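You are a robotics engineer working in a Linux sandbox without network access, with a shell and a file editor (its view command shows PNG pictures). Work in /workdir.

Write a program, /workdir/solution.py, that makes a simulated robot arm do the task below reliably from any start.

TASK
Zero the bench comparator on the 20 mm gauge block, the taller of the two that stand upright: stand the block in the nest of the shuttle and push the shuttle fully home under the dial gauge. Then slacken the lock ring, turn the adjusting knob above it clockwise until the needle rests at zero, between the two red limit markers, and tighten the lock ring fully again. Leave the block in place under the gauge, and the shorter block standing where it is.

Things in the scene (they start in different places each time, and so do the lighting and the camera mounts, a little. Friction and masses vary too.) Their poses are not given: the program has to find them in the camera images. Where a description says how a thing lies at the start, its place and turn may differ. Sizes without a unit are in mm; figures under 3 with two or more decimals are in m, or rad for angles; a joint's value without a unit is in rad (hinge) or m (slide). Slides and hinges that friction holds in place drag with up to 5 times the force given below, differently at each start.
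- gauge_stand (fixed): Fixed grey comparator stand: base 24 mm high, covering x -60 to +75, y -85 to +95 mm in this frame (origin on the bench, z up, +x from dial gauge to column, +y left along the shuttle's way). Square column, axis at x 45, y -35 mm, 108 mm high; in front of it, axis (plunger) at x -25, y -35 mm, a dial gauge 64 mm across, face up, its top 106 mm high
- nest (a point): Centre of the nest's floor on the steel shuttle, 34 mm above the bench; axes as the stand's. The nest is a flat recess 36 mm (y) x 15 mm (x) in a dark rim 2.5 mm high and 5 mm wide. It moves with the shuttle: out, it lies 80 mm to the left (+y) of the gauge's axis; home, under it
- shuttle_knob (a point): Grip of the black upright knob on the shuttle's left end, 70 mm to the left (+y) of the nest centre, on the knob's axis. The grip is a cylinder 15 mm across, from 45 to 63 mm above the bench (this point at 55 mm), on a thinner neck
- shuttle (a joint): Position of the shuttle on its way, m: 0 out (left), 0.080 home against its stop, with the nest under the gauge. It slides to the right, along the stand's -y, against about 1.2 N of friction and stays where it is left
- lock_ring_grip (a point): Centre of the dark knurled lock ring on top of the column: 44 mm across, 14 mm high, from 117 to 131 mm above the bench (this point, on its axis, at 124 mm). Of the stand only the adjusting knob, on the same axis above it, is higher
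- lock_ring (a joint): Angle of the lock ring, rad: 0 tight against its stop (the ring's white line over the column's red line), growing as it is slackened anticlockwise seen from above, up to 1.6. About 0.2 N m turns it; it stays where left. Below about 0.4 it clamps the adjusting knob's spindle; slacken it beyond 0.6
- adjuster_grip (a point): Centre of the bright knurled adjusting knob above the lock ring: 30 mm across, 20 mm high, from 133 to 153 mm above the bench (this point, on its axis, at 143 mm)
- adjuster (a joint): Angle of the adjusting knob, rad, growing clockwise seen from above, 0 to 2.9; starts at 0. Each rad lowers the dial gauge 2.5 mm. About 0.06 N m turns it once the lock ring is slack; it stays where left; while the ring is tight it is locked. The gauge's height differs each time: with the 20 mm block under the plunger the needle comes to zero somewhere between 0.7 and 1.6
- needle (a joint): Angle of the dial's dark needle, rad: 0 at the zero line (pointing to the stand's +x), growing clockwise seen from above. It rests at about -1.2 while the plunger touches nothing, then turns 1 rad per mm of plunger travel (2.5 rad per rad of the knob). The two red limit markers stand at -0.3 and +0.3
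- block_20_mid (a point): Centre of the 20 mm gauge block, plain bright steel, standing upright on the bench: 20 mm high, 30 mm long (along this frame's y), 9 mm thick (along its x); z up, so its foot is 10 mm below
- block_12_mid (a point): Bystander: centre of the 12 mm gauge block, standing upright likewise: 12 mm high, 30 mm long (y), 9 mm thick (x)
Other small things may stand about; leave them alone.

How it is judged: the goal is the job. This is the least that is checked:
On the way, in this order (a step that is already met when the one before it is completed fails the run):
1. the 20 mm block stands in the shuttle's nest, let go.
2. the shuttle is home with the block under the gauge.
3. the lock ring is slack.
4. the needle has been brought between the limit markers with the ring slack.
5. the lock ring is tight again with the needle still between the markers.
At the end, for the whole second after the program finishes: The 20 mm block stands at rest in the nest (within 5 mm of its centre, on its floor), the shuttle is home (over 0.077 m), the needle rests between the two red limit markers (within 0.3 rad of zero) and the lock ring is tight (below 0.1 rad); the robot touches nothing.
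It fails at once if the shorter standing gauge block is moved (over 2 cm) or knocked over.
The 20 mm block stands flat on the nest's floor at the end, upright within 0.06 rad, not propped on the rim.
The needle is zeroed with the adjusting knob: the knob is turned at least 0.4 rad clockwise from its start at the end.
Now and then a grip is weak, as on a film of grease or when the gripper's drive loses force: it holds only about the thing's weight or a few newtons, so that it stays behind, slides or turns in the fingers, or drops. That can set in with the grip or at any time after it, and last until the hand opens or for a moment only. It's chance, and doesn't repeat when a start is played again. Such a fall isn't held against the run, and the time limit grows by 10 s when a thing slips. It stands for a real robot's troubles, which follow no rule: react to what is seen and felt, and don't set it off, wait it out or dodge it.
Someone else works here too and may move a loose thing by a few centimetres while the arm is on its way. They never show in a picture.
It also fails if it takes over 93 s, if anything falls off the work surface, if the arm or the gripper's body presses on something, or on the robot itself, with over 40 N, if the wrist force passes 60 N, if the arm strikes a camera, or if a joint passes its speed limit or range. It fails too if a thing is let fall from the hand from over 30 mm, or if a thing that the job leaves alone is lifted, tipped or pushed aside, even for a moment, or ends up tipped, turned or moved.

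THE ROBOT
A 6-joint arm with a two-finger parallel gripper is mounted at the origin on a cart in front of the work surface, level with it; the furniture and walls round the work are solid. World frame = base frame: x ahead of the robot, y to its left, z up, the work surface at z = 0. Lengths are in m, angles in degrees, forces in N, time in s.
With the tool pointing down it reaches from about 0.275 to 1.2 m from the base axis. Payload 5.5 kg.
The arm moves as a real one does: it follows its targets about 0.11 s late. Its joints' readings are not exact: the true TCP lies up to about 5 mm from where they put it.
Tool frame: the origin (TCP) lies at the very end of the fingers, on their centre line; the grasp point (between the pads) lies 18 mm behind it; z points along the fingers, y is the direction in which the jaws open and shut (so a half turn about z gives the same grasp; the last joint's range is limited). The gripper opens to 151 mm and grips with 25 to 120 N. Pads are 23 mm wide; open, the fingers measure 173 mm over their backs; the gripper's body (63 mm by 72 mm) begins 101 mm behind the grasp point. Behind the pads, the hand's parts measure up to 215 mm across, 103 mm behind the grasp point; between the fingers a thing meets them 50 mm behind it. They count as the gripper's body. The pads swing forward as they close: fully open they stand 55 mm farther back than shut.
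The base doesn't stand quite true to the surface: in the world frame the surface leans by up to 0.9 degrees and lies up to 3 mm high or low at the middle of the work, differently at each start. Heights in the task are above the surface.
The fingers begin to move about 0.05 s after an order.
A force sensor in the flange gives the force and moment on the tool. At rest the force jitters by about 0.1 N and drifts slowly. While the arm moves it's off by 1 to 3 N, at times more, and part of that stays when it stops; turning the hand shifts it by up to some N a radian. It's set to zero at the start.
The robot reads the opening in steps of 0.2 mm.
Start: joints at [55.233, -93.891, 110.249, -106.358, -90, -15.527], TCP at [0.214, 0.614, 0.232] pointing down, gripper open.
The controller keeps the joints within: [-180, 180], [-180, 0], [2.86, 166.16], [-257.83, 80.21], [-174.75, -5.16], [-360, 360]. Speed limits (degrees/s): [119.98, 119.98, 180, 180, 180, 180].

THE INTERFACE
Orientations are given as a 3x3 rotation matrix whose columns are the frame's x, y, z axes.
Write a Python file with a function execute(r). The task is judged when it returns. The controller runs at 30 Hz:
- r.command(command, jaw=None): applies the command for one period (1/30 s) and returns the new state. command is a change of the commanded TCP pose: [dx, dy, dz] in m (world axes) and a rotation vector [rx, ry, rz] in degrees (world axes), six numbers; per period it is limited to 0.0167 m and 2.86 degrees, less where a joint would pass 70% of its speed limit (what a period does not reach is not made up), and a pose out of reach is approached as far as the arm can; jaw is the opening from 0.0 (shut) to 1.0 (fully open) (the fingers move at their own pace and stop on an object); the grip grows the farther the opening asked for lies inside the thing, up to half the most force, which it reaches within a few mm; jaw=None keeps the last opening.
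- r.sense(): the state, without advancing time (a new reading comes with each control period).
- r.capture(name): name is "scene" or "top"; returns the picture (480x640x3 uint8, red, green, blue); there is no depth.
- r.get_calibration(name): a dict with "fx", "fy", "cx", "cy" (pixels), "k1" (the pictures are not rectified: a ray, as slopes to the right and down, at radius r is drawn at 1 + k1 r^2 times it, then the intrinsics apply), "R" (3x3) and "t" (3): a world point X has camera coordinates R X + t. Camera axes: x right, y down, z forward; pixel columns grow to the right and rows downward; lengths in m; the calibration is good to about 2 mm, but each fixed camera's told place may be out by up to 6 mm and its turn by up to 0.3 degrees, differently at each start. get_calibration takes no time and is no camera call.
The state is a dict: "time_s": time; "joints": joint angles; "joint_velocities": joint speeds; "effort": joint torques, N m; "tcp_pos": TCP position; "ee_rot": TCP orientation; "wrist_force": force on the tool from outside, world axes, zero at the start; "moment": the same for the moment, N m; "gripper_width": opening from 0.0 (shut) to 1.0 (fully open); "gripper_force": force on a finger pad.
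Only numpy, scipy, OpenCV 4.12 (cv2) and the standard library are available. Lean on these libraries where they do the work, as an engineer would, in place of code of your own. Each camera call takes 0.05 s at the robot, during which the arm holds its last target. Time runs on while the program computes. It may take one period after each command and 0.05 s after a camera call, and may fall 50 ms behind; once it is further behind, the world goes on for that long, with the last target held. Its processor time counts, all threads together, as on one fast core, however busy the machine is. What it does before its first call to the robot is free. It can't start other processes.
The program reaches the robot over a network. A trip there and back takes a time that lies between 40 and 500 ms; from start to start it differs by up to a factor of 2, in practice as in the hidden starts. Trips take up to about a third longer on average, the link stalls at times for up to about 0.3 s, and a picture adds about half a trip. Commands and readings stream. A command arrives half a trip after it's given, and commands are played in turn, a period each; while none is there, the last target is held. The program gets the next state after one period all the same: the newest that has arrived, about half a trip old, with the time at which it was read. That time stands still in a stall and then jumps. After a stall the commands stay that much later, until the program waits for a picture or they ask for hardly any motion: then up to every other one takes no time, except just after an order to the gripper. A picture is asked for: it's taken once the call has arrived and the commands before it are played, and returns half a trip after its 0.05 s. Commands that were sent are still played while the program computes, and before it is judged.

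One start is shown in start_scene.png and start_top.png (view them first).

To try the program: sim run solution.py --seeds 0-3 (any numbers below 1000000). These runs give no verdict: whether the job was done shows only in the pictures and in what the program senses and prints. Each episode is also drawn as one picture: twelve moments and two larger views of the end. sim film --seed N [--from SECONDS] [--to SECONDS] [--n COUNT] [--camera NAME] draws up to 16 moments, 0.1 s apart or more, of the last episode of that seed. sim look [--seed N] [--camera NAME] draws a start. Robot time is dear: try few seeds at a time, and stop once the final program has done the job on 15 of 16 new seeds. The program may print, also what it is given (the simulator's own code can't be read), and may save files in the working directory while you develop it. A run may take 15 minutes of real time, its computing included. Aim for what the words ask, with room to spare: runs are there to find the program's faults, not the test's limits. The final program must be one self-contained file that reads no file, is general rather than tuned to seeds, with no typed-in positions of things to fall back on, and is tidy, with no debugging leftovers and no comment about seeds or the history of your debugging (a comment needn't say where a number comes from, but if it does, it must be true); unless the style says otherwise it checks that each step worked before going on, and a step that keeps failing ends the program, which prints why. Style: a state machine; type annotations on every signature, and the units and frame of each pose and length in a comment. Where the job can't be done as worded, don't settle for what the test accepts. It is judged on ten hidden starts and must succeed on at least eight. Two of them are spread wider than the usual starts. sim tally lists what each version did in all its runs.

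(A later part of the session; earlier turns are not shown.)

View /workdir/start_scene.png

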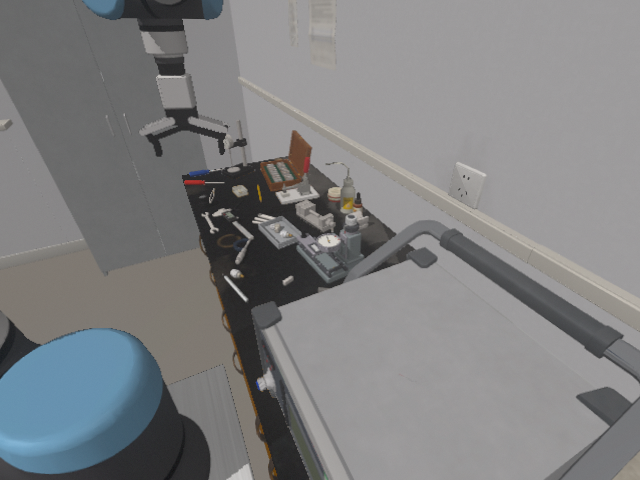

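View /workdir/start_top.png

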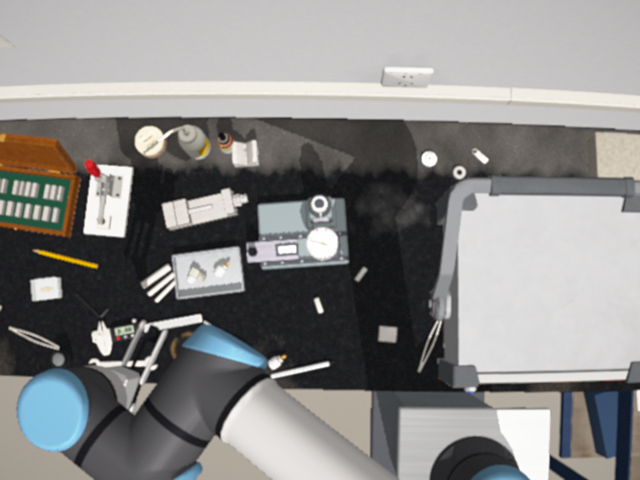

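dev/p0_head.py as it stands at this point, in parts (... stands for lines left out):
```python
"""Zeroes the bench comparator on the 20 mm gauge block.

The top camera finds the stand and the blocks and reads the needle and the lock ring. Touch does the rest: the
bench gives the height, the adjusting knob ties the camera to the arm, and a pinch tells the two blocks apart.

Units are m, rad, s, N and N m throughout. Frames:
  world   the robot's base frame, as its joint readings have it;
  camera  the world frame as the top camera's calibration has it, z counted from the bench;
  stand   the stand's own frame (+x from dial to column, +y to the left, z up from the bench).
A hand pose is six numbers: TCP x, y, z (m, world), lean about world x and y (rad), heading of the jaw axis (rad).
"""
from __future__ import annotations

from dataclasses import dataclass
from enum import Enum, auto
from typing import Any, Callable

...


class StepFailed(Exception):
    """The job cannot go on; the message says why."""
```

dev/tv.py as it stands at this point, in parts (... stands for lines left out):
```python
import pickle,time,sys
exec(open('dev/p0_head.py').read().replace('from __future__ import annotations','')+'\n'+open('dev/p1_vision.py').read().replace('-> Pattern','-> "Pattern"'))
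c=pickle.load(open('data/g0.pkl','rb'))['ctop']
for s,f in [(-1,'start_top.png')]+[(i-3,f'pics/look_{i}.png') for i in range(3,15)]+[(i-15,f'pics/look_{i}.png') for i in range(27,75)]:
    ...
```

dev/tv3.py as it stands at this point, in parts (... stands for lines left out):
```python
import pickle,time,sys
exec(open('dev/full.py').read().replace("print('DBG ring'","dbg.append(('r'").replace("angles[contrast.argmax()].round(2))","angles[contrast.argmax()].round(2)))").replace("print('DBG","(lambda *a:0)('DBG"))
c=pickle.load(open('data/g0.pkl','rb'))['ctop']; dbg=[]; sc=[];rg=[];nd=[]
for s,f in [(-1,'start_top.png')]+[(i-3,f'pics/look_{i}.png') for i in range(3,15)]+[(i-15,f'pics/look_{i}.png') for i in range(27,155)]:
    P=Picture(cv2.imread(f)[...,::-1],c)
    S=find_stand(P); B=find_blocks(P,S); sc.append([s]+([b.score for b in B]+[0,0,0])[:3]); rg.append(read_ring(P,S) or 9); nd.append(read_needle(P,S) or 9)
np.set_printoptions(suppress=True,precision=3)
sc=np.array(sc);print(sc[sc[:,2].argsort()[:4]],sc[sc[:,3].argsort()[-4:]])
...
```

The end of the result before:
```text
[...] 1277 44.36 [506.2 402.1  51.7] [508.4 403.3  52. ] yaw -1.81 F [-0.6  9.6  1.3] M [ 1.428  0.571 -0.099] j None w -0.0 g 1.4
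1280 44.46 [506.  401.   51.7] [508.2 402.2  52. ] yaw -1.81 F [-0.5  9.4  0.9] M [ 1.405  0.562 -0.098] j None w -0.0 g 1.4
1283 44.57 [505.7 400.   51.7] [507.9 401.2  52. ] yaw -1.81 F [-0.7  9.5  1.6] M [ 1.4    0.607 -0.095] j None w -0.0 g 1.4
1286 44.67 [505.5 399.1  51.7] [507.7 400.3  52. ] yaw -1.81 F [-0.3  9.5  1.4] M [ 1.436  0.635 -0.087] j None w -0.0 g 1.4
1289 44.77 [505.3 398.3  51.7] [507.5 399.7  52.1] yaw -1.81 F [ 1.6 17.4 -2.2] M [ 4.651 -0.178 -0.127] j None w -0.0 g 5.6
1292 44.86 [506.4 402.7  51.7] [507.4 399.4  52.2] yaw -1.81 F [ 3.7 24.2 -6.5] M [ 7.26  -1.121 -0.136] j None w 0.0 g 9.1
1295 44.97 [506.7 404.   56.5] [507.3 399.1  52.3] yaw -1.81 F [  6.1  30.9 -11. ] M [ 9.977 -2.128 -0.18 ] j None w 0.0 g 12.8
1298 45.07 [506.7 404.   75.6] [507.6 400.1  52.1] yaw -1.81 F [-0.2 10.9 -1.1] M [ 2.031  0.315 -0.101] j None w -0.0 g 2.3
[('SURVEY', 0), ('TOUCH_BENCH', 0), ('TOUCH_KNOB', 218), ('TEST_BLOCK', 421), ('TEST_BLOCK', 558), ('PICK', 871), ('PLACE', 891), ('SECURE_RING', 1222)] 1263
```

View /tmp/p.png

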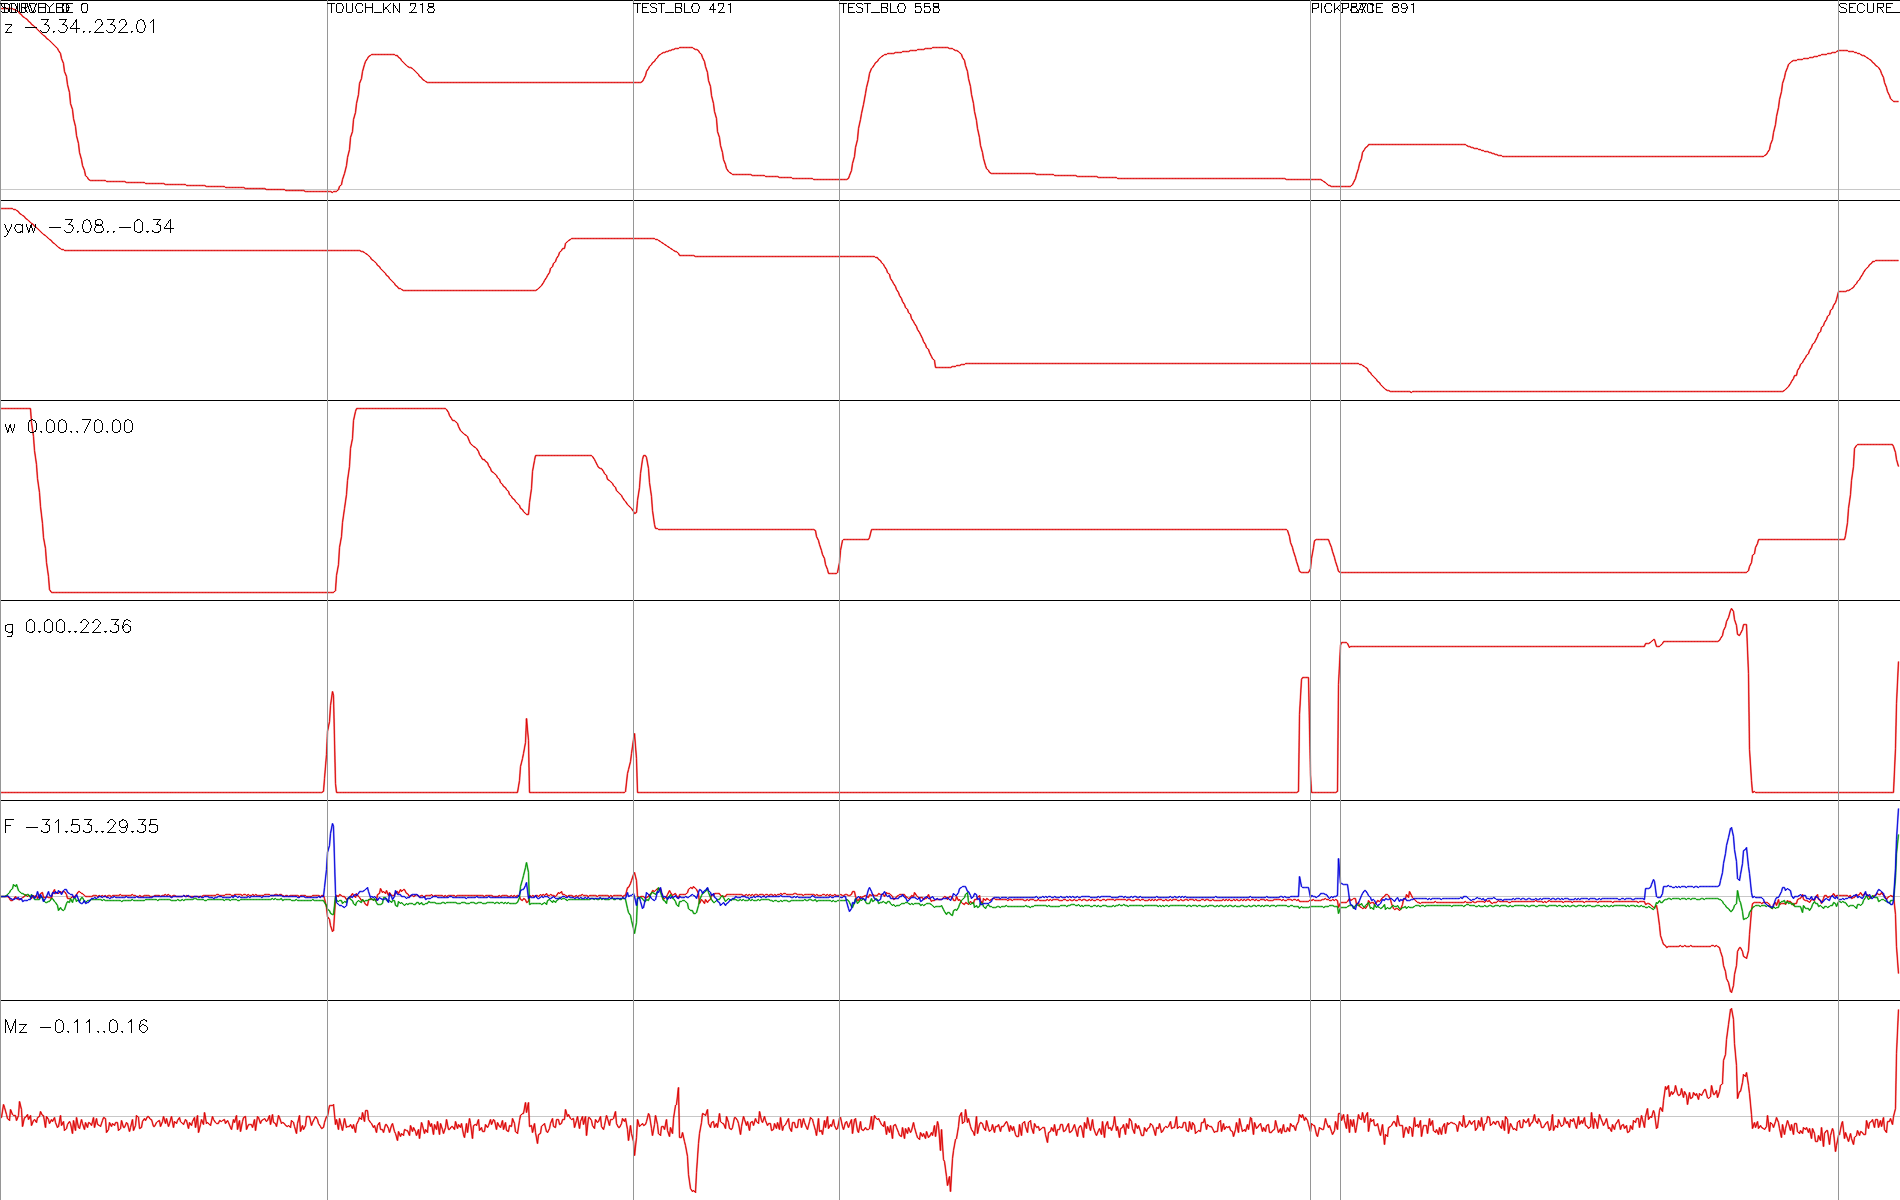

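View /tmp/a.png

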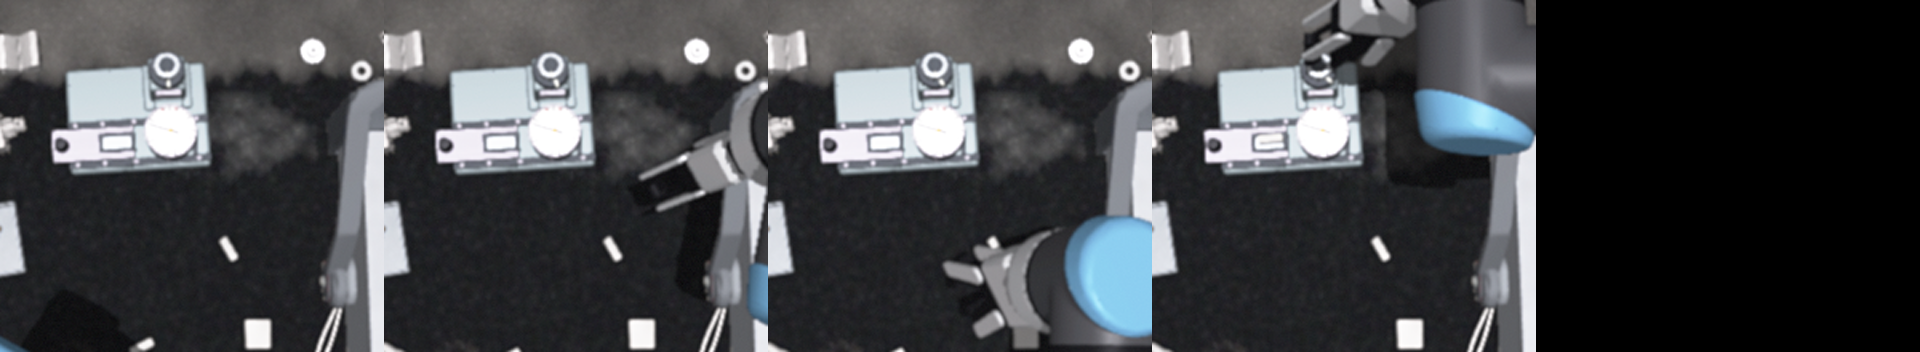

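```bash
cd /workdir; python3 dev/show.py 6 1095:1124:2 | cut -c1-150
cat > dev/p0_head.py <<'E'
"""Zeroes the bench comparator on the 20 mm gauge block.

The top camera finds the stand and the blocks and reads the needle and the lock ring. Touch does the rest: the
bench gives the height, the adjusting knob ties the camera to the arm, and a pinch tells the two blocks apart.

The lock ring creeps open when left alone (about 0.03 rad/s from tight). It is therefore tightened once before the
shuttle goes home, and tightening it is the very last thing done.

Units are m, rad, s, N and N m throughout. Frames:
  world   the robot's base frame, as its joint readings have it;
  camera  the world frame as the top camera's calibration has it, z counted from the bench;
  stand   the stand's own frame (+x from dial to column, +y to the left, z up from the bench).
A hand pose is seven numbers: TCP x, y, z (m, world), lean as a rotation vector about world x and y (rad), heading
of the jaw axis (rad, world) and the jaws' opening (m).
"""
from __future__ import annotations

from dataclasses import dataclass
from enum import Enum, auto
from typing import Any, Callable

import cv2
import numpy as np
from scipy import ndimage, optimize
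from scipy.spatial.transform import Rotation

Array = np.ndarray
cv2.setNumThreads(1)

# The stand: points and corners in m, stand frame, with the shuttle out.
NEST = np.array([-0.025, 0.045, 0.034])
DIAL = np.array([-0.025, -0.035, 0.104])
KNOB_TOP = np.array([0.045, -0.035, 0.153])
SHUTTLE_KNOB = NEST + [0.0, 0.070, 0.021]
BASE_CORNERS = ((-0.060, -0.085), (0.075, 0.095))
SHUTTLE_CORNERS = ((-0.045, 0.0), (-0.005, 0.128))
RING_TOP = 0.131  # m above the bench
NEST_PLAY = 0.003  # m between a centred block and the rim, on every side
KNOB_WIDTH, RING_WIDTH, SHUTTLE_KNOB_WIDTH = 0.030, 0.044, 0.015  # m
BLOCK_THICKNESS, BLOCK_HEIGHT, BLOCK_LENGTH = 0.009, 0.020, 0.030  # m
NEEDLE_REST = -1.2  # rad, while the plunger touches nothing

# The robot.
PERIOD = 1 / 30  # s
TIME_LIMIT = 93.0  # s
SHOULDER_HEIGHT, UPPER_ARM, FOREARM = 0.181, 0.613, 0.572  # m
WRIST_SIDE, WRIST_AHEAD, WRIST_TO_TCP = 0.174, 0.120, 0.399  # m
JOINT_RATES = 0.6 * np.radians([120, 120, 180, 180, 180, 180])  # rad/s; the controller drops motion above 70 %
FULL_OPENING = 0.151  # m
JAW_SPEED = 0.15  # m/s
FINGER_LINK = 0.080  # m, radius of the arc on which the pads swing
FINGER_THICKNESS, PAD_WIDTH = 0.011, 0.023  # m
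TOOL_DOWN = np.diag([-1.0, 1.0, -1.0])  # tool axes in the world: fingers down, jaws along y
UP = np.array([0.0, 0.0, 1.0])

# Working heights: m of the fingertips above the bench.
CLEAR_HEIGHT = 0.175  # above every part of the stand
OVER_KNOB_HEIGHT = 0.162
KNOB_HEIGHT = 0.138
RING_HEIGHT = 0.118
CARRY_HEIGHT = 0.056  # clears the nest's rim, even with a block that has slid down in the fingers
PUSH_HEIGHT = 0.047
TEST_HEIGHT = 0.0155  # between the tops of the two blocks
GRIP_HEIGHT = 0.006  # on the block, so that the fingers stay above the nest's rim

SEARCH_AREA = ((0.2, 0.8), (0.0, 0.7))  # m, camera frame: x and y ranges in which the stand is looked for
BLOCK_AREA = ((0.24, 0.7), (0.09, 0.56))  # m, camera frame: the same for the blocks
LOOK_X_MAX, LOOK_Y_MIN = 0.66, 0.17  # m, world: bounds that keep a leaning hand off the wall and the furniture
ALONG_WALL = -np.pi / 2  # rad, world: the jaw heading that keeps the finger links off the back wall
PLAN_STEP = 0.002  # m, about one pixel of the top camera
BLOCK_OPENING = 0.024  # m, round the block's thickness
SLACK_ANGLE = 0.95  # rad of the ring, aimed for when slackening
RING_STOP_TORQUE = 1.3  # N m, more than the ring's friction can be
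KNOB_STOP_TORQUE = 0.7  # N m, the same for the knob
NEEDLE_TOLERANCE = 0.1  # rad, a third of the way to the markers


class StepFailed(Exception):
    """The job cannot go on; the message says why."""


E
python3 - <<'E'
s=open('dev/p1_vision.py').read()
s=s.replace("WORK_AREA","SEARCH_AREA")
s=s.replace('''BLOCK_PATTERN = Pattern.draw(0.017, 0.025, lambda x, y: box(x, y, 0.0048, 0.0152))''','''STANDING_PATTERN = Pattern.draw(0.017, 0.025, lambda x, y: box(x, y, BLOCK_THICKNESS / 2, BLOCK_LENGTH / 2))
LYING_PATTERN = Pattern.draw(0.017, 0.025, lambda x, y: box(x, y, BLOCK_HEIGHT / 2, BLOCK_LENGTH / 2))''')
s=s.replace('''    knob_top: Array
    yaw: float
''','''    knob_top: Array
    yaw: float

    def distance(self, points: Array) -> Array:
        """Level distance (m) of camera-frame points from the base and the shuttle."""
        local = ((points - self.dial) @ turn_z(self.yaw) + DIAL)[..., :2]
        return np.min([np.linalg.norm(local - np.clip(local, *corners), axis=-1)
                       for corners in (BASE_CORNERS, SHUTTLE_CORNERS)], axis=0)
''')
s=s[:s.index("@dataclass\nclass Block")]+'''@dataclass
class Block:
    """A block seen from above."""

    top: Array  # m, camera frame: the middle of its upper face
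    yaw: float  # rad, camera frame: heading across its length
    score: float  # correlation with the pattern
    lying: bool = False
    floor: float = 0.0  # m above the bench: what it stands on


def find_blocks(picture: Picture, stand: Stand) -> list[Block]:
    """Lone bright faces of 30 x 9 mm (standing) or 30 x 20 mm (lying) on the bench, best match first."""
    points, plan = picture.plan(0.016)
    bench = cv2.medianBlur(np.clip(plan, 0, 255).astype(np.uint8), 31).astype(np.float32)
    bright = (plan > 1.5 * bench + 20) & (stand.distance(points) > 0.004)
    count, labels, stats, _ = cv2.connectedComponentsWithStats(bright.astype(np.uint8))
    layer = np.sqrt(picture.grey)  # tempers shadow edges
    blocks = []
    for label in range(1, count):
        if not 35 <= stats[label, cv2.CC_STAT_AREA] <= 300:
            continue
        blob = points[labels == label]
        centre = blob.mean(0)
        if not all(low < value < high for value, (low, high) in zip(centre, BLOCK_AREA)):
            continue
        across = np.linalg.eigh(np.cov(blob[:, :2].T))[1][:, 0]
        yaw = np.arctan2(across[1], across[0])
        lying = bool(LYING_PATTERN.score(picture, centre, yaw, layer)
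                     > STANDING_PATTERN.score(picture, centre, yaw, layer))
        pattern = LYING_PATTERN if lying else STANDING_PATTERN
        centre = picture.at_height(centre, 0.007) if lying else centre
        block = Block(*pattern.fit(picture, centre, yaw, 0.002, True, layer), lying)
        if block.score > 0.75:
            blocks.append(block)
    return sorted(blocks, key=lambda b: -b.score)


def free_space(picture: Picture, blocks: list[Block]) -> tuple[Array, Array]:
    """Grid points on the bench (m, camera frame) and their distances (m) to anything but bare mat and `blocks`."""
    points, plan = picture.plan(0.016)
    distances = np.min([np.linalg.norm(points - b.top, axis=-1) for b in blocks], axis=0)
    mat = np.median(plan[distances < 0.04])
    bare = np.pad((plan < 1.5 * mat + 35) | (distances < 0.021), 1).astype(np.uint8)
    room = cv2.distanceTransform(bare, cv2.DIST_L2, 5)[1:-1, 1:-1] * PLAN_STEP
    return points.reshape(-1, 3), room.ravel()


'''
open('dev/p1_vision.py','w').write(s)
E
cat > dev/p2_arm.py <<'E'
def pose(position: Array, heading: float, opening: float, lean: Array | tuple[float, float] = (0.0, 0.0)) -> Array:
    """A hand pose from a TCP position (m, world), a jaw heading (rad), an opening (m) and a lean (rad)."""
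    return np.r_[position, lean, heading, opening]


def orientation(hand: Array) -> Array:
    """The tool's axes in the world for a hand pose."""
    return Rotation.from_rotvec([hand[3], hand[4], 0.0]).as_matrix() @ turn_z(hand[5] - np.pi / 2) @ TOOL_DOWN


def direction(heading: float) -> Array:
    """Level unit vector at `heading` (rad)."""
    return turn_z(heading)[:, 0]


def nearest_heading(heading: float, to: float) -> float:
    """`heading` (rad) plus the number of half turns that brings it closest to `to`."""
    return to + (heading - to + np.pi / 2) % np.pi - np.pi / 2


def lean_towards(heading: float, angle: float) -> Array:
    """The lean (rad, about world x and y) that tips the wrist by `angle` (rad) towards `heading` (rad)."""
    return angle * direction(heading + np.pi / 2)[:2]


def pad_setback(opening: float) -> float:
    """How far (m) the fingertips stand behind the TCP at an opening (m)."""
    return FINGER_LINK - float(np.sqrt(FINGER_LINK ** 2 - (opening / 2) ** 2))


def joint_angles(hand: Array) -> Array:
    """The joints (rad) for a hand pose, each up to its sign and zero: enough to time a move."""
    axes = orientation(hand)
    wrist = hand[:3] - WRIST_TO_TCP * axes[:, 2]
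    base = np.arctan2(wrist[1], wrist[0]) - np.arcsin(min(WRIST_SIDE / np.hypot(*wrist[:2]), 1.0))
    out, side, _ = turn_z(base).T
    ahead = np.cross(axes[:, 2], side)
    ahead /= np.linalg.norm(ahead)
    end = wrist - WRIST_AHEAD * ahead - SHOULDER_HEIGHT * UP
    reach = np.hypot(end @ out, end[2])
    elbow = np.arccos(np.clip((reach ** 2 - UPPER_ARM ** 2 - FOREARM ** 2) / (2 * UPPER_ARM * FOREARM), -1, 1))
    shoulder = np.arctan2(end[2], end @ out) + np.arctan2(FOREARM * np.sin(elbow), UPPER_ARM + FOREARM * np.cos(elbow))
    return np.array([base, shoulder, elbow, np.arctan2(ahead[2], ahead @ out) - shoulder + elbow,
                     np.arccos(axes[:, 2] @ side), np.arctan2(axes[:, 0] @ ahead, axes[:, 1] @ ahead)])


class Arm:
    """Smooth and guarded motions over the delayed command link."""

    def __init__(self, robot: Any) -> None:
        self.robot = robot
        self.state = robot.sense()
        self.rotation = np.asarray(self.state["ee_rot"])  # commanded tool axes, world
        heading = np.arctan2(self.rotation[1, 1], self.rotation[0, 1])
        self.target = pose(self.position, heading, FULL_OPENING)  # commanded hand pose

    @property
    def time(self) -> float:
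        """When (s) the newest reading was taken."""
        return self.state["time_s"]

    @property
    def heading(self) -> float:
        """Commanded heading of the jaw axis (rad, world)."""
        return float(self.target[5])

    @property
    def opening(self) -> float:
        """Commanded opening (m)."""
        return float(self.target[6])

    @property
    def position(self) -> Array:
        """Measured TCP position (m, world)."""
        return np.array(self.state["tcp_pos"])

    @property
    def width(self) -> float:
        """Measured opening (m)."""
        return self.state["gripper_width"] * FULL_OPENING

    @property
    def wrench(self) -> Array:
        """Force (N) and moment (N m) at the wrist, world axes."""
        return np.r_[self.state["wrist_force"], self.state["moment"]]

    def touching(self) -> bool:
        """Whether anything presses on a pad; unlike the wrist's, this reading has no offset."""
        return self.state["gripper_force"] > 0.2

    def empty(self) -> bool:
        """Whether the jaws have closed as far as ordered, on nothing."""
        return not self.touching() and self.width < self.opening + 0.0004

    def pushing(self, rest: Array, way: Array, force: float) -> bool:
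        """Whether more than `force` (N), counted from the wrench `rest`, opposes the unit vector `way` (world)."""
        return (rest - self.wrench)[:3] @ way > force

    def changed(self, offset: Array | float = 0.0, turn: float = 0.0, opening: float | None = None) -> Array:
        """The commanded pose moved by `offset` (m, world), turned by `turn` (rad) and with another opening (m)."""
        return pose(self.target[:3] + offset, self.heading + turn, self.opening if opening is None else opening,
                    self.target[3:5])

    def step(self, target: Array | None = None) -> None:
        """Commands one period towards a hand pose, or holds the last one."""
        target = self.target if target is None else target
        rotation = orientation(target)
        turn = Rotation.from_matrix(rotation @ self.rotation.T).as_rotvec(degrees=True)
        jaw = float(np.clip(target[6] / FULL_OPENING, 0, 1)) if abs(target[6] - self.opening) > 1e-9 else None
        self.state = self.robot.command(np.r_[target[:3] - self.target[:3], turn], jaw)
        self.target, self.rotation = target.copy(), rotation

    def hold(self, periods: int) -> None:
        """Queues a pause, so that the hand or the fingers catch up before the next command is played."""
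        for _ in range(periods):
            self.step()

    def move(self, *goals: Array, speed: float = 0.38, spin: float = 1.4, blend: int = 7,
             stop: Callable[[], bool] | None = None) -> bool:
        """Passes through hand poses at up to `speed` (m/s) and `spin` (rad/s), smoothed over `blend` periods.

        Returns False if `stop` ended the move early.
        """
        corners = [self.target, *goals]
        knots = np.vstack([np.linspace(a, b, 8, endpoint=False) for a, b in zip(corners, goals)] + [goals[-1]])
        steps = np.diff(knots, axis=0)
        joint_steps = np.diff(np.unwrap([joint_angles(k) for k in knots], axis=0), axis=0)
        times = np.r_[0.0, np.cumsum(1e-6 + np.max([
            np.linalg.norm(steps[:, :3], axis=1) / speed, np.linalg.norm(steps[:, 3:6], axis=1) / spin,
            np.abs(steps[:, 6]) / JAW_SPEED, np.max(np.abs(joint_steps) / JOINT_RATES, axis=1)], axis=0))]
        ticks = np.arange(2 - blend, np.ceil(times[-1] / PERIOD) + blend) * PERIOD
        path = np.array([np.interp(ticks, times, column) for column in knots.T]).T
        for k in range(len(path) - blend + 1):
            self.step(path[k:k + blend].mean(0))
            if stop is not None and stop():
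                return False
        return True

    def arrive(self, stop: Callable[[], bool] | None = None) -> bool:
        """Waits, for a second at most, until the hand reads as being at its target; False if not, or on `stop`."""
        for _ in range(30):
            if stop is not None and stop():
                return False
            turn = Rotation.from_matrix(self.rotation @ np.asarray(self.state["ee_rot"]).T).magnitude()
            if np.linalg.norm(self.position - self.target[:3]) < 0.0007 and turn < 0.005:
                return True
            self.step()
        return False

    def settle(self) -> None:
        """Brings the free hand to rest at its target, making up any motion that the controller has dropped."""
        if not self.arrive():
            goal = self.target.copy()
            self.target[:3], self.rotation = self.position, np.asarray(self.state["ee_rot"])
            self.move(goal, speed=0.05)
            if not self.arrive():
                raise StepFailed("the hand does not reach its target")

    def tare(self) -> Array:
        """The wrist's reading (N and N m, world axes) once the hand is at rest."""
        self.settle()
        self.hold(2)
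        readings = []
        for _ in range(3):
            self.step()
            readings.append(self.wrench)
        return np.mean(readings, axis=0)

    def creep(self, way: Array, distance: float, lead: float, stop: Callable[[], bool]) -> Array | None:
        """Feels its way along a unit vector (world) for `distance` (m); gives the TCP (m, world) at `stop`.

        The target never runs more than `lead` (m) ahead of the reading, which bounds the contact force whatever
        the link's delay.
        """
        start, sent = self.target[:3].copy(), 0.0
        for _ in range(round((1.5 + 0.8 * distance / lead) / PERIOD)):
            reached = float((self.position - start) @ way)
            if stop():
                contact = self.position
                self.step(np.r_[start + way * min(reached, sent), self.target[3:]])
                return contact
            if reached > distance - 0.0004:
                break
            sent = max(sent, min(sent + lead / 5, reached + lead, distance))
            self.step(np.r_[start + way * sent, self.target[3:]])
        return None

    def set_jaws(self, opening: float, speed: float = JAW_SPEED) -> None:
        """Orders an opening (m) at `speed` (m/s) and queues the time that the fingers need to follow."""
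        count = int(np.ceil(abs(opening - self.opening) / speed / PERIOD))
        for value in np.linspace(self.opening, opening, count + 1)[1:]:
            self.step(self.changed(opening=value))
        self.hold(3)

    def pinch(self, thing: float) -> bool:
        """Closes gently on a loose thing `thing` m wide, with about 18 N; True if it is there."""
        self.set_jaws(thing - 0.002, 0.06)
        end = self.time + 0.6
        while not self.empty() and self.state["gripper_force"] < 5.0 and self.time < end:
            self.step()
        return not self.empty()

    def feel_across(self, thing: float) -> float | None:
        """Closes until a pad meets a fixed thing `thing` m wide; gives its offset (m) along the jaw axis."""
        rest, opened = self.tare(), self.target.copy()
        end = self.time + 6.0
        while self.state["gripper_force"] < 0.5:
            if self.width < thing - 0.004 or self.time > end:
                return None
            self.step(self.changed(opening=min(self.opening, max(self.opening - 0.0012, self.width - 0.005))))
        gap = self.width + 0.0005 * self.state["gripper_force"] - thing  # the pad yields 0.5 mm of opening per N
        push = 0.0
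        for _ in range(3):
            push += (self.wrench - rest)[:3] @ direction(self.heading)
            self.step(opened)
        return float(np.sign(push)) * max(gap, 0.0) / 2


E
cat > dev/p3_job.py <<'E'
class State(Enum):
    """The steps of the job; the Job method of the same name carries each one out."""

    SURVEY = auto()
    TOUCH_BENCH = auto()
    TOUCH_KNOB = auto()
    LOOK_AT_BLOCKS = auto()
    TEST_BLOCK = auto()
    PICK = auto()
    CARRY = auto()
    SEAT = auto()
    FIND_DROPPED = auto()
    STAND_UP = auto()
    SECURE_RING = auto()
    PUSH_HOME = auto()
    SLACKEN = auto()
    ADJUST = auto()
    TIGHTEN = auto()
    INSPECT = auto()
    DONE = auto()


MOST_VISITS = {state: 4 for state in State} | {State.TEST_BLOCK: 6, State.ADJUST: 9, State.TIGHTEN: 6}


class Job:
    """The state machine: each state's method does one step, checks it and returns the next state."""

    stand: Stand
    blocks: list[Block]  # the one in work first
    clutter: list[Block]  # flat things that lay about from the start
    bench_points: Array  # m, camera frame
    bench_room: Array  # m of bare mat round each of them
    lost_at: Array  # m, camera frame: where the hand last held the block

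    def __init__(self, robot: Any) -> None:
        self.robot = robot
        self.arm = Arm(robot)
        self.calibration = robot.get_calibration("top")
        self.shift = np.zeros(3)  # m, from the camera frame to the world frame
        self.other_seen = False  # whether the second block showed in the last picture
        self.ring = 0.0  # rad, as last seen or left
        self.needle = NEEDLE_REST  # rad, as last seen
        self.knob = 0.0  # rad, turned so far
        self.gain = 1.6  # rad of needle per rad of knob; measured again at every turn
        self.inspected = False  # whether the needle was seen at zero after locking

    def run(self) -> None:
        """Runs the states in turn until the job is done or one of them keeps failing."""
        state, visits = State.SURVEY, dict.fromkeys(State, 0)
        while state is not State.DONE:
            visits[state] += 1
            if visits[state] > MOST_VISITS[state]:
                raise StepFailed(f"{state.name} was tried {MOST_VISITS[state]} times without getting the job done")
            self.say(state.name)
            if hasattr(self.robot,'mark'): self.robot.mark(state.name) #DBG
            state = getattr(self, state.name.lower())()
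        self.say("DONE")

    def say(self, text: str) -> None:
        """Prints a line of the log."""
        print(f"{self.arm.time:5.1f} s  {text}")

    # Getting about and looking.

    def above(self, point: Array, height: float, opening: float = 0.0) -> Array:
        """The TCP (m, world) that puts the fingertips `height` (m) above the bench at a camera-frame point."""
        return np.r_[point[:2], height - pad_setback(opening)] + self.shift

    def raised(self, hand: Array, height: float) -> Array:
        """The hand pose with its TCP at least `height` (m) above the bench."""
        return np.r_[hand[:2], max(hand[2], height + self.shift[2]), hand[3:]]

    def route(self, goal: Array, height: float = CLEAR_HEIGHT) -> list[Array]:
        """Hand poses up to `height` (m above the bench), across and down; higher if the stand is in the way."""
        gaps = self.stand.distance(np.linspace(self.arm.target[:3], goal[:3], 30) - self.shift)
        if gaps.min() < min(0.05, gaps[0] - 0.001, gaps[-1] - 0.001):
            height = CLEAR_HEIGHT
        return [self.raised(self.arm.target, height), self.raised(goal, height), goal]

    def leave_column(self) -> None:
        """Lifts the open fingers straight off the ring or the knob."""
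        self.arm.move(self.raised(self.arm.target, OVER_KNOB_HEIGHT), blend=4)

    def picture(self) -> Picture:
        """A new picture from the top camera."""
        return Picture(self.robot.capture("top"), self.calibration)

    def look_at(self, point: Array, heading: float) -> Picture:
        """A picture of a camera-frame point, with the jaws at `heading` (rad) and the hand leaning out of the way."""
        spot = self.above(point + [0.06, -0.06, 0.0], CLEAR_HEIGHT + 0.01)
        spot[:2] = min(spot[0], LOOK_X_MAX), max(spot[1], LOOK_Y_MIN)
        self.arm.move(*self.route(pose(spot, heading, BLOCK_OPENING, lean_towards(-np.pi / 2, 0.27))))
        self.arm.hold(2)
        return self.picture()

    def read_stand(self) -> None:
        """Reads the needle and the ring with the hand above the knob, leaning right so that the dial shows."""
        arm, stand = self.arm, self.stand
        lean = float(np.clip(0.22 + 0.8 * (stand.dial[1] - 0.18), 0.22, 0.38))
        for more_lean, more_height in ((0.0, 0.0), (0.1, 0.04), (0.15, 0.1)):
            goal = pose(self.above(stand.knob_top, CLEAR_HEIGHT + 0.005 + more_height), ALONG_WALL, arm.opening,
                        lean_towards(-np.pi / 2, lean + more_lean))
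            arm.move(*self.route(goal, OVER_KNOB_HEIGHT + 0.005))
            arm.hold(2)
            picture = self.picture()
            needle, ring = read_needle(picture, stand), read_ring(picture, stand)
            if needle is not None:
                self.needle, self.ring = needle, self.ring if ring is None else ring
                self.say(f"needle {needle:+.2f} rad, ring " + ("hidden" if ring is None else f"{ring:.2f} rad"))
                return
        raise StepFailed("the needle cannot be read")

    def bare_spot(self, near: list[Block], keep_off: list[Block], penalty: Array | float = 0.0) -> Array:
        """The point of bare bench (m, camera frame) nearest to all of `near` that leaves the hand room."""
        def distances(blocks: list[Block]) -> Array:
            return np.array([np.linalg.norm((self.bench_points - b.top)[:, :2], axis=1) for b in blocks])

        crowding = np.clip(0.07 - distances(keep_off).min(0), 0, None) + np.clip(0.065 - self.bench_room, 0, None)
        return self.bench_points[(distances(near).max(0) + 20 * (crowding + penalty)).argmin()]

    # Finding things.

    def survey(self) -> State:
        """Finds the stand and the two standing blocks; the one with more room round it is tested first."""
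        picture = self.picture()
        self.stand = find_stand(picture)
        found = find_blocks(picture, self.stand)
        self.blocks, self.clutter = [b for b in found if not b.lying][:2], [b for b in found if b.lying]
        if len(self.blocks) < 2:
            self.say("fewer than two standing blocks are in view")
            self.arm.move(self.arm.changed(0.03 * direction(self.arm.heading + np.pi) + 0.02 * UP))
            return State.SURVEY
        self.bench_points, self.bench_room = free_space(picture, self.blocks)
        self.blocks.sort(key=lambda b: -self.bench_room[np.linalg.norm(self.bench_points - b.top, axis=1).argmin()])
        return State.TOUCH_BENCH

    def touch_bench(self) -> State:
        """Feels the bench's height near the blocks."""
        arm = self.arm
        spot = self.bare_spot(self.blocks, self.blocks)
        print('DBG', self.stand, self.blocks, spot)
        arm.move(*self.route(pose(self.above(spot, 0.010), ALONG_WALL + 0.6, 0.0)))
        arm.settle()
        contact = arm.creep(-UP, 0.022, 0.0009, arm.touching)
        if contact is None:
            raise StepFailed("no bench was felt under the hand")
        self.shift[2] = contact[2]
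        return State.TOUCH_KNOB

    def touch_knob(self) -> State:
        """Feels the (locked) adjusting knob along two jaw headings, which ties the camera frame to the world."""
        arm = self.arm
        axes, offsets = [], []
        for heading, opening in ((ALONG_WALL, 0.070), (ALONG_WALL + np.pi / 4, 0.052)):
            goal = pose(self.above(self.stand.knob_top, KNOB_HEIGHT + 0.003, KNOB_WIDTH), heading, opening)
            if axes:
                arm.move(goal)
            else:
                arm.move(*self.route(self.raised(goal, OVER_KNOB_HEIGHT)))
                arm.move(goal, speed=0.08, blend=4)
            offset = arm.feel_across(KNOB_WIDTH)
            if offset is None:
                raise StepFailed("the adjusting knob was not felt between the fingers")
            axes.append(direction(heading)[:2])
            offsets.append(axes[-1] @ self.shift[:2] + offset)
            self.shift[:2] = np.linalg.lstsq(np.array(axes), np.array(offsets), rcond=None)[0]
        print('DBG shift', (self.shift*1e3).round(1))
        self.leave_column()
        return State.LOOK_AT_BLOCKS

    def look_at_blocks(self) -> State:
        """Finds the blocks again just before reaching for one, since it may have been moved."""
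        first = self.blocks[0]
        picture = self.look_at(first.top, nearest_heading(first.yaw, ALONG_WALL))
        found = [b for b in find_blocks(picture, self.stand) if not b.lying]
        gaps = np.array([[np.linalg.norm(new.top - old.top) for new in found] for old in self.blocks])
        seen = {i: found[j] for i, j in zip(*optimize.linear_sum_assignment(np.minimum(gaps, 0.08)))
                if gaps[i, j] < 0.08}
        print('DBG moved', {int(i):(((b.top-self.blocks[i].top)*1e3).round(1),round(b.score,2)) for i,b in seen.items()})
        self.blocks = [seen.get(i, old) for i, old in enumerate(self.blocks)]
        self.other_seen = 1 in seen
        if 0 in seen:
            return State.TEST_BLOCK
        self.say("the block is not in view")
        return self.try_other_block()

    def try_other_block(self) -> State:
        """Turns to the other block, looking first unless it has just been seen."""
        self.blocks.reverse()
        seen, self.other_seen = self.other_seen, False
        return State.TEST_BLOCK if seen else State.LOOK_AT_BLOCKS

    # The block.

    def straddle(self) -> bool:
        """Lowers the open fingers on both sides of the block's top; False if they land on something."""
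        arm, block = self.arm, self.blocks[0]
        over = self.above(block.top, block.floor + BLOCK_HEIGHT + 0.003, BLOCK_OPENING)
        goal = pose(over, nearest_heading(block.yaw, ALONG_WALL), BLOCK_OPENING)
        arm.move(*self.route(goal, CARRY_HEIGHT))
        arm.settle()
        if arm.creep(-UP, 0.0055, 0.0012, arm.touching) is None:
            return True
        self.say("a finger landed on something")
        return False

    def test_block(self) -> State:
        """Pinches above the shorter block's top: only the taller one is there to be felt."""
        arm = self.arm
        if not self.straddle():
            return State.LOOK_AT_BLOCKS
        arm.move(pose(self.above(self.blocks[0].top, TEST_HEIGHT), arm.heading, arm.opening), speed=0.05, blend=3)
        tall = arm.pinch(BLOCK_THICKNESS)
        arm.set_jaws(BLOCK_OPENING - 0.004)
        return State.PICK if tall else self.try_other_block()

    def pick(self) -> State:
        """Grips the straddled block low down, across its thickness."""
        arm, block = self.arm, self.blocks[0]
        grip = self.above(block.top, block.floor + GRIP_HEIGHT)
        if block.floor == 0.0:
            arm.move(pose(grip, arm.heading, arm.opening), speed=0.06, blend=3)
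        elif arm.creep(-UP, arm.target[2] - grip[2], 0.0012, arm.touching) is not None:
            raise StepFailed("the block has fallen over on the stand")
        self.lost_at = block.top
        if arm.pinch(BLOCK_THICKNESS):
            return State.CARRY
        arm.set_jaws(BLOCK_OPENING)
        return State.FIND_DROPPED

    def carry(self) -> State:
        """Takes the block to above the nest, coming in from the front, clear of the dial."""
        arm, stand = self.arm, self.stand
        over = pose(self.above(stand.nest, CARRY_HEIGHT), nearest_heading(stand.yaw, arm.heading), arm.opening)
        front = np.r_[over[:3] - 0.09 * direction(stand.yaw), over[3:]]
        way_in = self.route(front, CARRY_HEIGHT) if self.blocks[0].floor == 0.0 else []
        if arm.move(*way_in, over, speed=0.3, stop=arm.empty) and arm.arrive(arm.empty) or not arm.empty():
            return State.SEAT
        return self.block_lost()

    def block_lost(self) -> State:
        """Notes where the block left the fingers."""
        self.say("the block has slipped from the fingers")
        self.lost_at = self.arm.position - self.shift
        self.arm.hold(4)
        return State.FIND_DROPPED

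    def seat(self) -> State:
        """Sets the block down. It is on the nest's floor if, lifted a hair, it can feel the rim beside it."""
        arm, stand = self.arm, self.stand
        across, along = direction(stand.yaw), direction(stand.yaw + np.pi / 2)
        rest = arm.tare()

        def blocked(way: Array) -> Callable[[], bool]:
            return lambda: arm.pushing(rest, way, 3.0) or arm.empty()

        floor = self.above(stand.nest, NEST[2] + GRIP_HEIGHT)
        contact = arm.creep(-UP, arm.target[2] - floor[2] - 0.005, 0.0035, blocked(-UP))
        rim = np.inf  # m, world: the TCP's height with the block on the rim
        for x, y in ((0, 0), (0, 1), (0, -1), (1, 0), (-1, 0), (1, 1), (-1, 1), (1, -1), (-1, -1)):
            if (x, y) != (0, 0):
                arm.move(pose(np.r_[floor[:2], rim + 0.001] + 0.004 * (x * across + y * along), *arm.target[5:]),
                         speed=0.05, blend=3)
                arm.arrive()
                contact = None
            if contact is None:
                contact = arm.creep(-UP, 0.014, 0.0012, blocked(-UP))
            if arm.empty():
                return self.block_lost()
            if contact is None:
                raise StepFailed("no nest was felt under the block")
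            print('DBG floor', x, y, ((contact - floor)[2]*1e3).round(2))
            arm.move(arm.changed(UP * (contact[2] + 0.0008 - arm.target[2])), blend=2)
            if contact[2] > rim - 0.0012:
                continue
            wall = arm.creep(across, 2 * NEST_PLAY + 0.002, 0.0016, blocked(across))
            print('DBG wall', None if wall is None else ((wall - floor) @ across * 1e3).round(2))
            if arm.empty():
                return self.block_lost()
            if wall is not None:
                middle = np.r_[(wall - (NEST_PLAY + 0.0003) * across)[:2], contact[2] + 0.0003]
                arm.move(pose(middle, arm.heading, arm.opening), speed=0.05, blend=3)
                arm.hold(3)
                arm.set_jaws(BLOCK_OPENING - 0.004, 0.06)
                return State.SECURE_RING
            self.say("the block stands on the rim")
            rim = contact[2]
        raise StepFailed("the block does not go into the nest")

    def find_dropped(self) -> State:
        """Looks for the lost block on the bench, or else feels for it in the nest."""
        stand, others = self.stand, [self.blocks[1], *self.clutter]
        for shift in (0.0, 0.07):
            picture = self.look_at(self.lost_at + [shift, -shift, 0.0], ALONG_WALL)
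            found = [b for b in find_blocks(picture, stand) if np.linalg.norm((b.top - self.lost_at)[:2]) < 0.16
                     and all(np.linalg.norm((b.top - other.top)[:2]) > 0.012 for other in others)]
            if found or np.linalg.norm((self.lost_at - stand.nest)[:2]) < 0.01:
                break
        print('DBG dropped', found, self.lost_at)
        if found:
            self.blocks[0] = found[0]
        elif np.linalg.norm((self.lost_at - stand.nest)[:2]) < 0.03:
            self.blocks[0] = Block(stand.nest, stand.yaw, 0.0, floor=NEST[2] + 0.003)
        else:
            raise StepFailed("the dropped block is not to be seen on the bench")
        if self.blocks[0].lying:
            return State.STAND_UP
        return State.PICK if self.straddle() else State.FIND_DROPPED

    def lean_room(self, point: Array, heading: float) -> float:
        """Room (m) to spare for a hand at a camera-frame point that leans by 25 degrees towards `heading` (rad)."""
        way, stand = direction(heading), self.stand
        return min(np.linalg.norm((point + 0.05 * way - stand.dial)[:2]) - 0.09,
                   np.linalg.norm((point + 0.08 * way - stand.knob_top)[:2]) - 0.08,
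                   (point + 0.12 * way)[1] - LOOK_Y_MIN,
                   np.linalg.norm((point + 0.17 * way)[:2]) - 0.3)

    def stand_up(self) -> State:
        """Grips a lying block by its ends with the hand leaning one way, and sets it down leaning the other way."""
        arm, block = self.arm, self.blocks[0]
        first_lean, last_lean = np.radians(25), np.radians(57)
        opening = BLOCK_LENGTH + 0.012
        # The side leant towards comes up. Room allowing, that is the side away from where the block came down.
        side = max((block.yaw, block.yaw + np.pi), key=lambda h: (
            min(self.lean_room(block.top, h), 0.0), (block.top - self.lost_at) @ direction(h)))
        heading = nearest_heading(side + np.pi / 2, ALONG_WALL)
        lean = lean_towards(side, first_lean)
        fingers = orientation(pose(np.zeros(3), heading, opening, lean))[:, 2]
        grip = self.above(block.top + 0.002 * direction(side), 0.0015 + PAD_WIDTH / 2 * np.sin(first_lean))
        grip += fingers * pad_setback(BLOCK_LENGTH)
        arm.move(*self.route(pose(grip + 0.008 * UP, heading, opening, lean)))
        arm.settle()
        contact = arm.creep(-UP, 0.008, 0.0012, arm.touching)
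        self.lost_at = block.top
        if contact is not None and contact[2] > grip[2] + 0.003 or not arm.pinch(BLOCK_LENGTH):
            arm.set_jaws(opening)
            return State.FIND_DROPPED

        # It is set down in front of the stand with the wrist to the left, where the arm has room to come low.
        behind = (self.bench_points - self.stand.dial) @ direction(self.stand.yaw)
        spot = self.bare_spot([block], self.blocks[1:], np.clip(behind + 0.13, 0, None))
        heading += (-np.pi / 2 - side + np.pi) % (2 * np.pi) - np.pi
        down = pose(self.above(spot, 0.018), heading, arm.opening, lean_towards(np.pi / 2, last_lean))
        upright = pose(self.above(spot, CARRY_HEIGHT), (heading + arm.heading) / 2, arm.opening)
        if not arm.move(*self.route(upright, CARRY_HEIGHT), self.raised(down, 0.045), down, stop=arm.empty):
            return self.block_lost()
        rest = arm.tare()
        arm.creep(-UP, 0.014, 0.0015, lambda: arm.pushing(rest, -UP, 2.0) or arm.empty())
        print('DBG standup', (arm.position-self.above(spot,0))*1e3, arm.state['gripper_force'])
        arm.set_jaws(opening, 0.05)
        arm.move(arm.changed(0.05 * UP + 0.02 * direction(np.pi / 2)), speed=0.2)
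        self.lost_at = spot
        return State.FIND_DROPPED

    # The stand.

    def twist(self, width: float, height: float, angle: float, limit: float) -> bool:
        """Grips the ring or the knob and turns it by `angle` (rad, anticlockwise); True if it met a stop.

        `width` (m) is its diameter, `height` (m) that of the fingertips above the bench, `limit` (N m) the torque
        that counts as a stop.
        """
        arm = self.arm
        opening = width + 0.012
        goal = pose(self.above(self.stand.knob_top, height, width), ALONG_WALL - angle / 2, opening)
        arm.move(*self.route(self.raised(goal, OVER_KNOB_HEIGHT), OVER_KNOB_HEIGHT + 0.008))
        arm.move(goal, speed=0.2, blend=4)
        arm.settle()
        rest = arm.wrench[5]
        arm.set_jaws(width - 0.005, 0.1)

        def stopped() -> bool:
            self.tq.append(np.sign(angle) * (rest - arm.wrench[5])) #DBG
            return np.sign(angle) * (rest - arm.wrench[5]) > limit

        self.tq=[] #DBG
        if arm.move(arm.changed(turn=angle), spin=1.0, blend=5, stop=stopped):
            arm.arrive(stopped)
        met_stop = stopped()
        print('DBG twist', round(angle,2), np.round(np.percentile(self.tq,[50,100]),2), round(arm.state['gripper_force']))
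        arm.set_jaws(opening)
        return met_stop

    def close_ring(self) -> bool:
        """Turns the ring clockwise, somewhat farther than it should need; True if it was felt to meet its stop."""
        tight = self.twist(RING_WIDTH, RING_HEIGHT, -min(self.ring + 0.3, 1.6), RING_STOP_TORQUE)
        self.leave_column()
        if tight:
            self.ring = 0.0
        else:
            self.say("the ring's stop was not felt")
        return tight

    def secure_ring(self) -> State:
        """Takes up what the ring has crept, so that the gauge is still clamped when the block goes under it."""
        self.ring = min(0.2 + 0.013 * self.arm.time, 1.2)  # stands in for a reading if the ring's line is hidden
        self.read_stand()
        return State.PUSH_HOME if self.ring < 0.15 or self.close_ring() else State.SECURE_RING

    def push_home(self) -> State:
        """Pushes the shuttle's knob with the back of a finger until the stop is felt where it should be."""
        arm, stand = self.arm, self.stand
        heading = stand.yaw - np.pi / 2
        way = direction(heading)
        behind = -way * (SHUTTLE_KNOB[1] - NEST[1] + SHUTTLE_KNOB_WIDTH / 2 + FINGER_THICKNESS)
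        home = self.above(stand.dial + behind, PUSH_HEIGHT)
        arm.move(*self.route(pose(self.above(stand.nest + behind - 0.009 * way, PUSH_HEIGHT), heading, 0.0)))
        rest = arm.tare()

        def blocked() -> bool:
            return arm.pushing(rest, way, 11.0)

        if arm.move(pose(home - 0.005 * way, heading, 0.0), speed=0.06, stop=blocked):
            arm.arrive(blocked)
        contact = arm.creep(way, 0.010, 0.0015, blocked)
        print('DBG home', None if contact is None else (contact - home) @ way * 1e3)
        arm.move(arm.changed(-0.008 * way), blend=3)
        if contact is not None and abs((contact - home) @ way) < 0.003:
            return State.SLACKEN
        self.say("the shuttle's stop was not felt at its home")
        return State.PUSH_HOME

    def slacken(self) -> State:
        """Turns the ring open and checks its line."""
        turn = SLACK_ANGLE - max(self.ring, 0.2)
        self.twist(RING_WIDTH, RING_HEIGHT, turn, RING_STOP_TORQUE)
        self.ring = SLACK_ANGLE
        self.read_stand()
        return State.ADJUST if self.ring > 0.72 else State.SLACKEN

    def adjust(self) -> State:
        """Turns the knob by a step that cannot carry the needle past the markers, or to zero once it has moved."""
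        before = self.needle
        on_block = before > NEEDLE_REST + 0.08
        turn = -before / self.gain if on_block else 0.8 if self.knob == 0.0 else 0.58
        if self.knob + turn > 3.5:
            raise StepFailed("the needle does not come to zero within the knob's range")
        locked = self.twist(KNOB_WIDTH, KNOB_HEIGHT, -turn, KNOB_STOP_TORQUE)
        self.read_stand()
        if locked:
            self.say("the knob does not turn")
            return State.SLACKEN
        self.knob += turn
        gain = (self.needle - before) / turn
        print('DBG gain', on_block, gain, self.knob)
        if on_block and gain > 1.0:  # less than that is a slipping grip
            self.gain = gain
        return State.TIGHTEN if abs(self.needle) < NEEDLE_TOLERANCE else State.ADJUST

    def tighten(self) -> State:
        """Locks the ring; the job ends here once the needle has been inspected, or if there is no time to."""
        tight = self.close_ring()
        return State.DONE if tight and (self.inspected or self.arm.time > TIME_LIMIT - 12) else State.INSPECT

    def inspect(self) -> State:
        """Checks that locking has left the needle at zero; the ring, creeping meanwhile, is then nipped up again."""
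        self.read_stand()
        self.inspected = abs(self.needle) < 2 * NEEDLE_TOLERANCE
        return State.TIGHTEN if self.inspected else State.SLACKEN


def execute(r: Any) -> None:
    """Does the job; prints why if it has to give up."""
    try:
        Job(r).run()
    except StepFailed as failure:
        print(f"Stopped: {failure}")
E
sh dev/mk.sh; sed -i 's/B=find_blocks(P,S);/B=[b for b in find_blocks(P,S) if not b.lying];/' dev/tv3.py; python3 dev/tv3.py
cat > dev/tk.py <<'E'
import pickle
exec(open('dev/full.py').read())
d=pickle.load(open('data/r5.pkl','rb'))
out=[]
for c,j,s in d['log'][::60]:
    R=s['ee_rot']; z=R[:,2]; ax=np.cross([0,0,-1],z); an=np.arcsin(np.linalg.norm(ax)); l=ax/(np.linalg.norm(ax)+1e-12)*an
    R0=Rotation.from_rotvec(l).as_matrix().T@R
    q=np.degrees(joint_angles(pose(s['tcp_pos'],np.arctan2(R0[1,1],R0[0,1]),0,l[:2])))
    out.append(np.r_[q-s['joints'],q+s['joints']])
print((np.degrees(np.unwrap(np.radians(out),axis=0))).std(0).round(2))
E
python3 dev/tk.py
```

```text
[('SURVEY', 0), ('TOUCH_BENCH', 0), ('TOUCH_KNOB', 188), ('TEST_BLOCK', 389), ('TEST_BLOCK', 539), ('PICK', 731), ('PLACE', 751), ('SECURE_RING', 1038
--
1095 38.25 [601.9 210.1 115.3] [602.1 210.3 115.9] yaw -1.25 F [-14.7   2.6  17.9] M [1.993 4.861 0.297] j None w 40.7 g 59.3
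1097 38.31 [601.9 210.1 115.3] [602.  210.3 115.9] yaw -1.31 F [-15.1   3.2  17. ] M [2.101 4.861 0.256] j None w 40.7 g 59.3
1099 38.38 [601.9 210.1 115.3] [602.  210.3 115.9] yaw -1.37 F [-13.7   3.5  17. ] M [2.202 4.846 0.263] j None w 40.7 g 59.3
1101 38.44 [601.9 210.1 115.3] [602.  210.4 115.9] yaw -1.44 F [-13.5   3.2  16.7] M [2.316 4.836 0.279] j None w 40.7 g 59.3
1103 38.50 [601.9 210.1 115.3] [602.  210.4 115.9] yaw -1.50 F [-14.7   4.2  16.7] M [2.413 4.805 0.272] j None w 40.7 g 59.3
1105 38.58 [601.9 210.1 115.3] [602.  210.4 115.9] yaw -1.57 F [-14.3   4.4  16.8] M [2.556 4.776 0.3  ] j None w 40.7 g 59.3
1107 38.64 [601.9 210.1 115.3] [602.  210.5 115.9] yaw -1.63 F [-14.2   5.   16.3] M [2.668 4.735 0.292] j None w 40.7 g 59.3
1109 38.70 [601.9 210.1 115.3] [602.  210.5 115.9] yaw -1.69 F [-15.    4.8  16.4] M [2.754 4.685 0.28 ] j None w 40.7 g 59.4
1111 38.77 [601.9 210.1 115.3] [602.1 210.5 116. ] yaw -1.76 F [-14.6   5.6  15.8] M [2.858 4.613 0.3  ] j None w 40.7 g 59.4
1113 38.84 [601.9 210.1 115.3] [602.1 210.5 116. ] yaw -1.83 F [-15.    4.7  15.8] M [2.748 4.598 1.64 ] j 43.2 w 40.7 g 59.4
1115 38.91 [601.9 210.1 115.3] [602.3 210.4 116. ] yaw -1.89 F [-2.7  2.4  4.2] M [ 1.657 -0.281  2.782] j 51.7 w 40.7 g 59.4
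1117 38.98 [601.9 210.1 115.3] [602.6 210.3 116. ] yaw -1.94 F [-7.5  3.8  6.4] M [1.97  1.304 2.987] j None w 40.7 g 60.2
1119 39.03 [601.9 210.1 115.3] [602.6 210.3 115.9] yaw -1.97 F [-7.7  3.7  7.5] M [1.942 1.462 2.967] j None w 40.7 g 60.2
1121 39.11 [601.9 210.1 126.6] [602.5 210.3 115.9] yaw -1.99 F [-9.2  6.9 -5.9] M [3.158 2.47  1.524] j None w 42.3 g 32.0
1123 39.17 [601.9 210.1 149.2] [602.  210.  115.3] yaw -1.99 F [-3.6 -1.2  0.1] M [-0.058 -0.005 -0.053] j None w 48.7 g 0.0
[[  3.      0.949   0.907   0.   ]
 [128.      0.939   0.917   0.   ]
 [111.      0.938   0.918   0.   ]
 [ 18.      0.944   0.918   0.   ]] [[ 30.      0.953   0.947   0.827]
 [  2.      0.95    0.94    0.833]
 [108.      0.946   0.93    0.843]
 [135.      0.96    0.95    0.87 ]]
[-0.027 -0.016 -0.     0.016  0.034  0.048  0.054] [-1.257 -1.246 -1.231 -1.216 -1.205 -1.189 -1.176] [[ 0.24 -0.04]
 [ 0.3  -0.01]
 [ 0.38  0.03]
 [ 0.45  0.08]
 [ 0.48  0.14]]
[0.0000e+00 2.0270e+01 2.0000e-02 1.6090e+01 3.6000e+00 0.0000e+00
 2.2150e+01 1.0000e-02 2.6020e+01 2.0000e-02 0.0000e+00 1.0911e+02]
```

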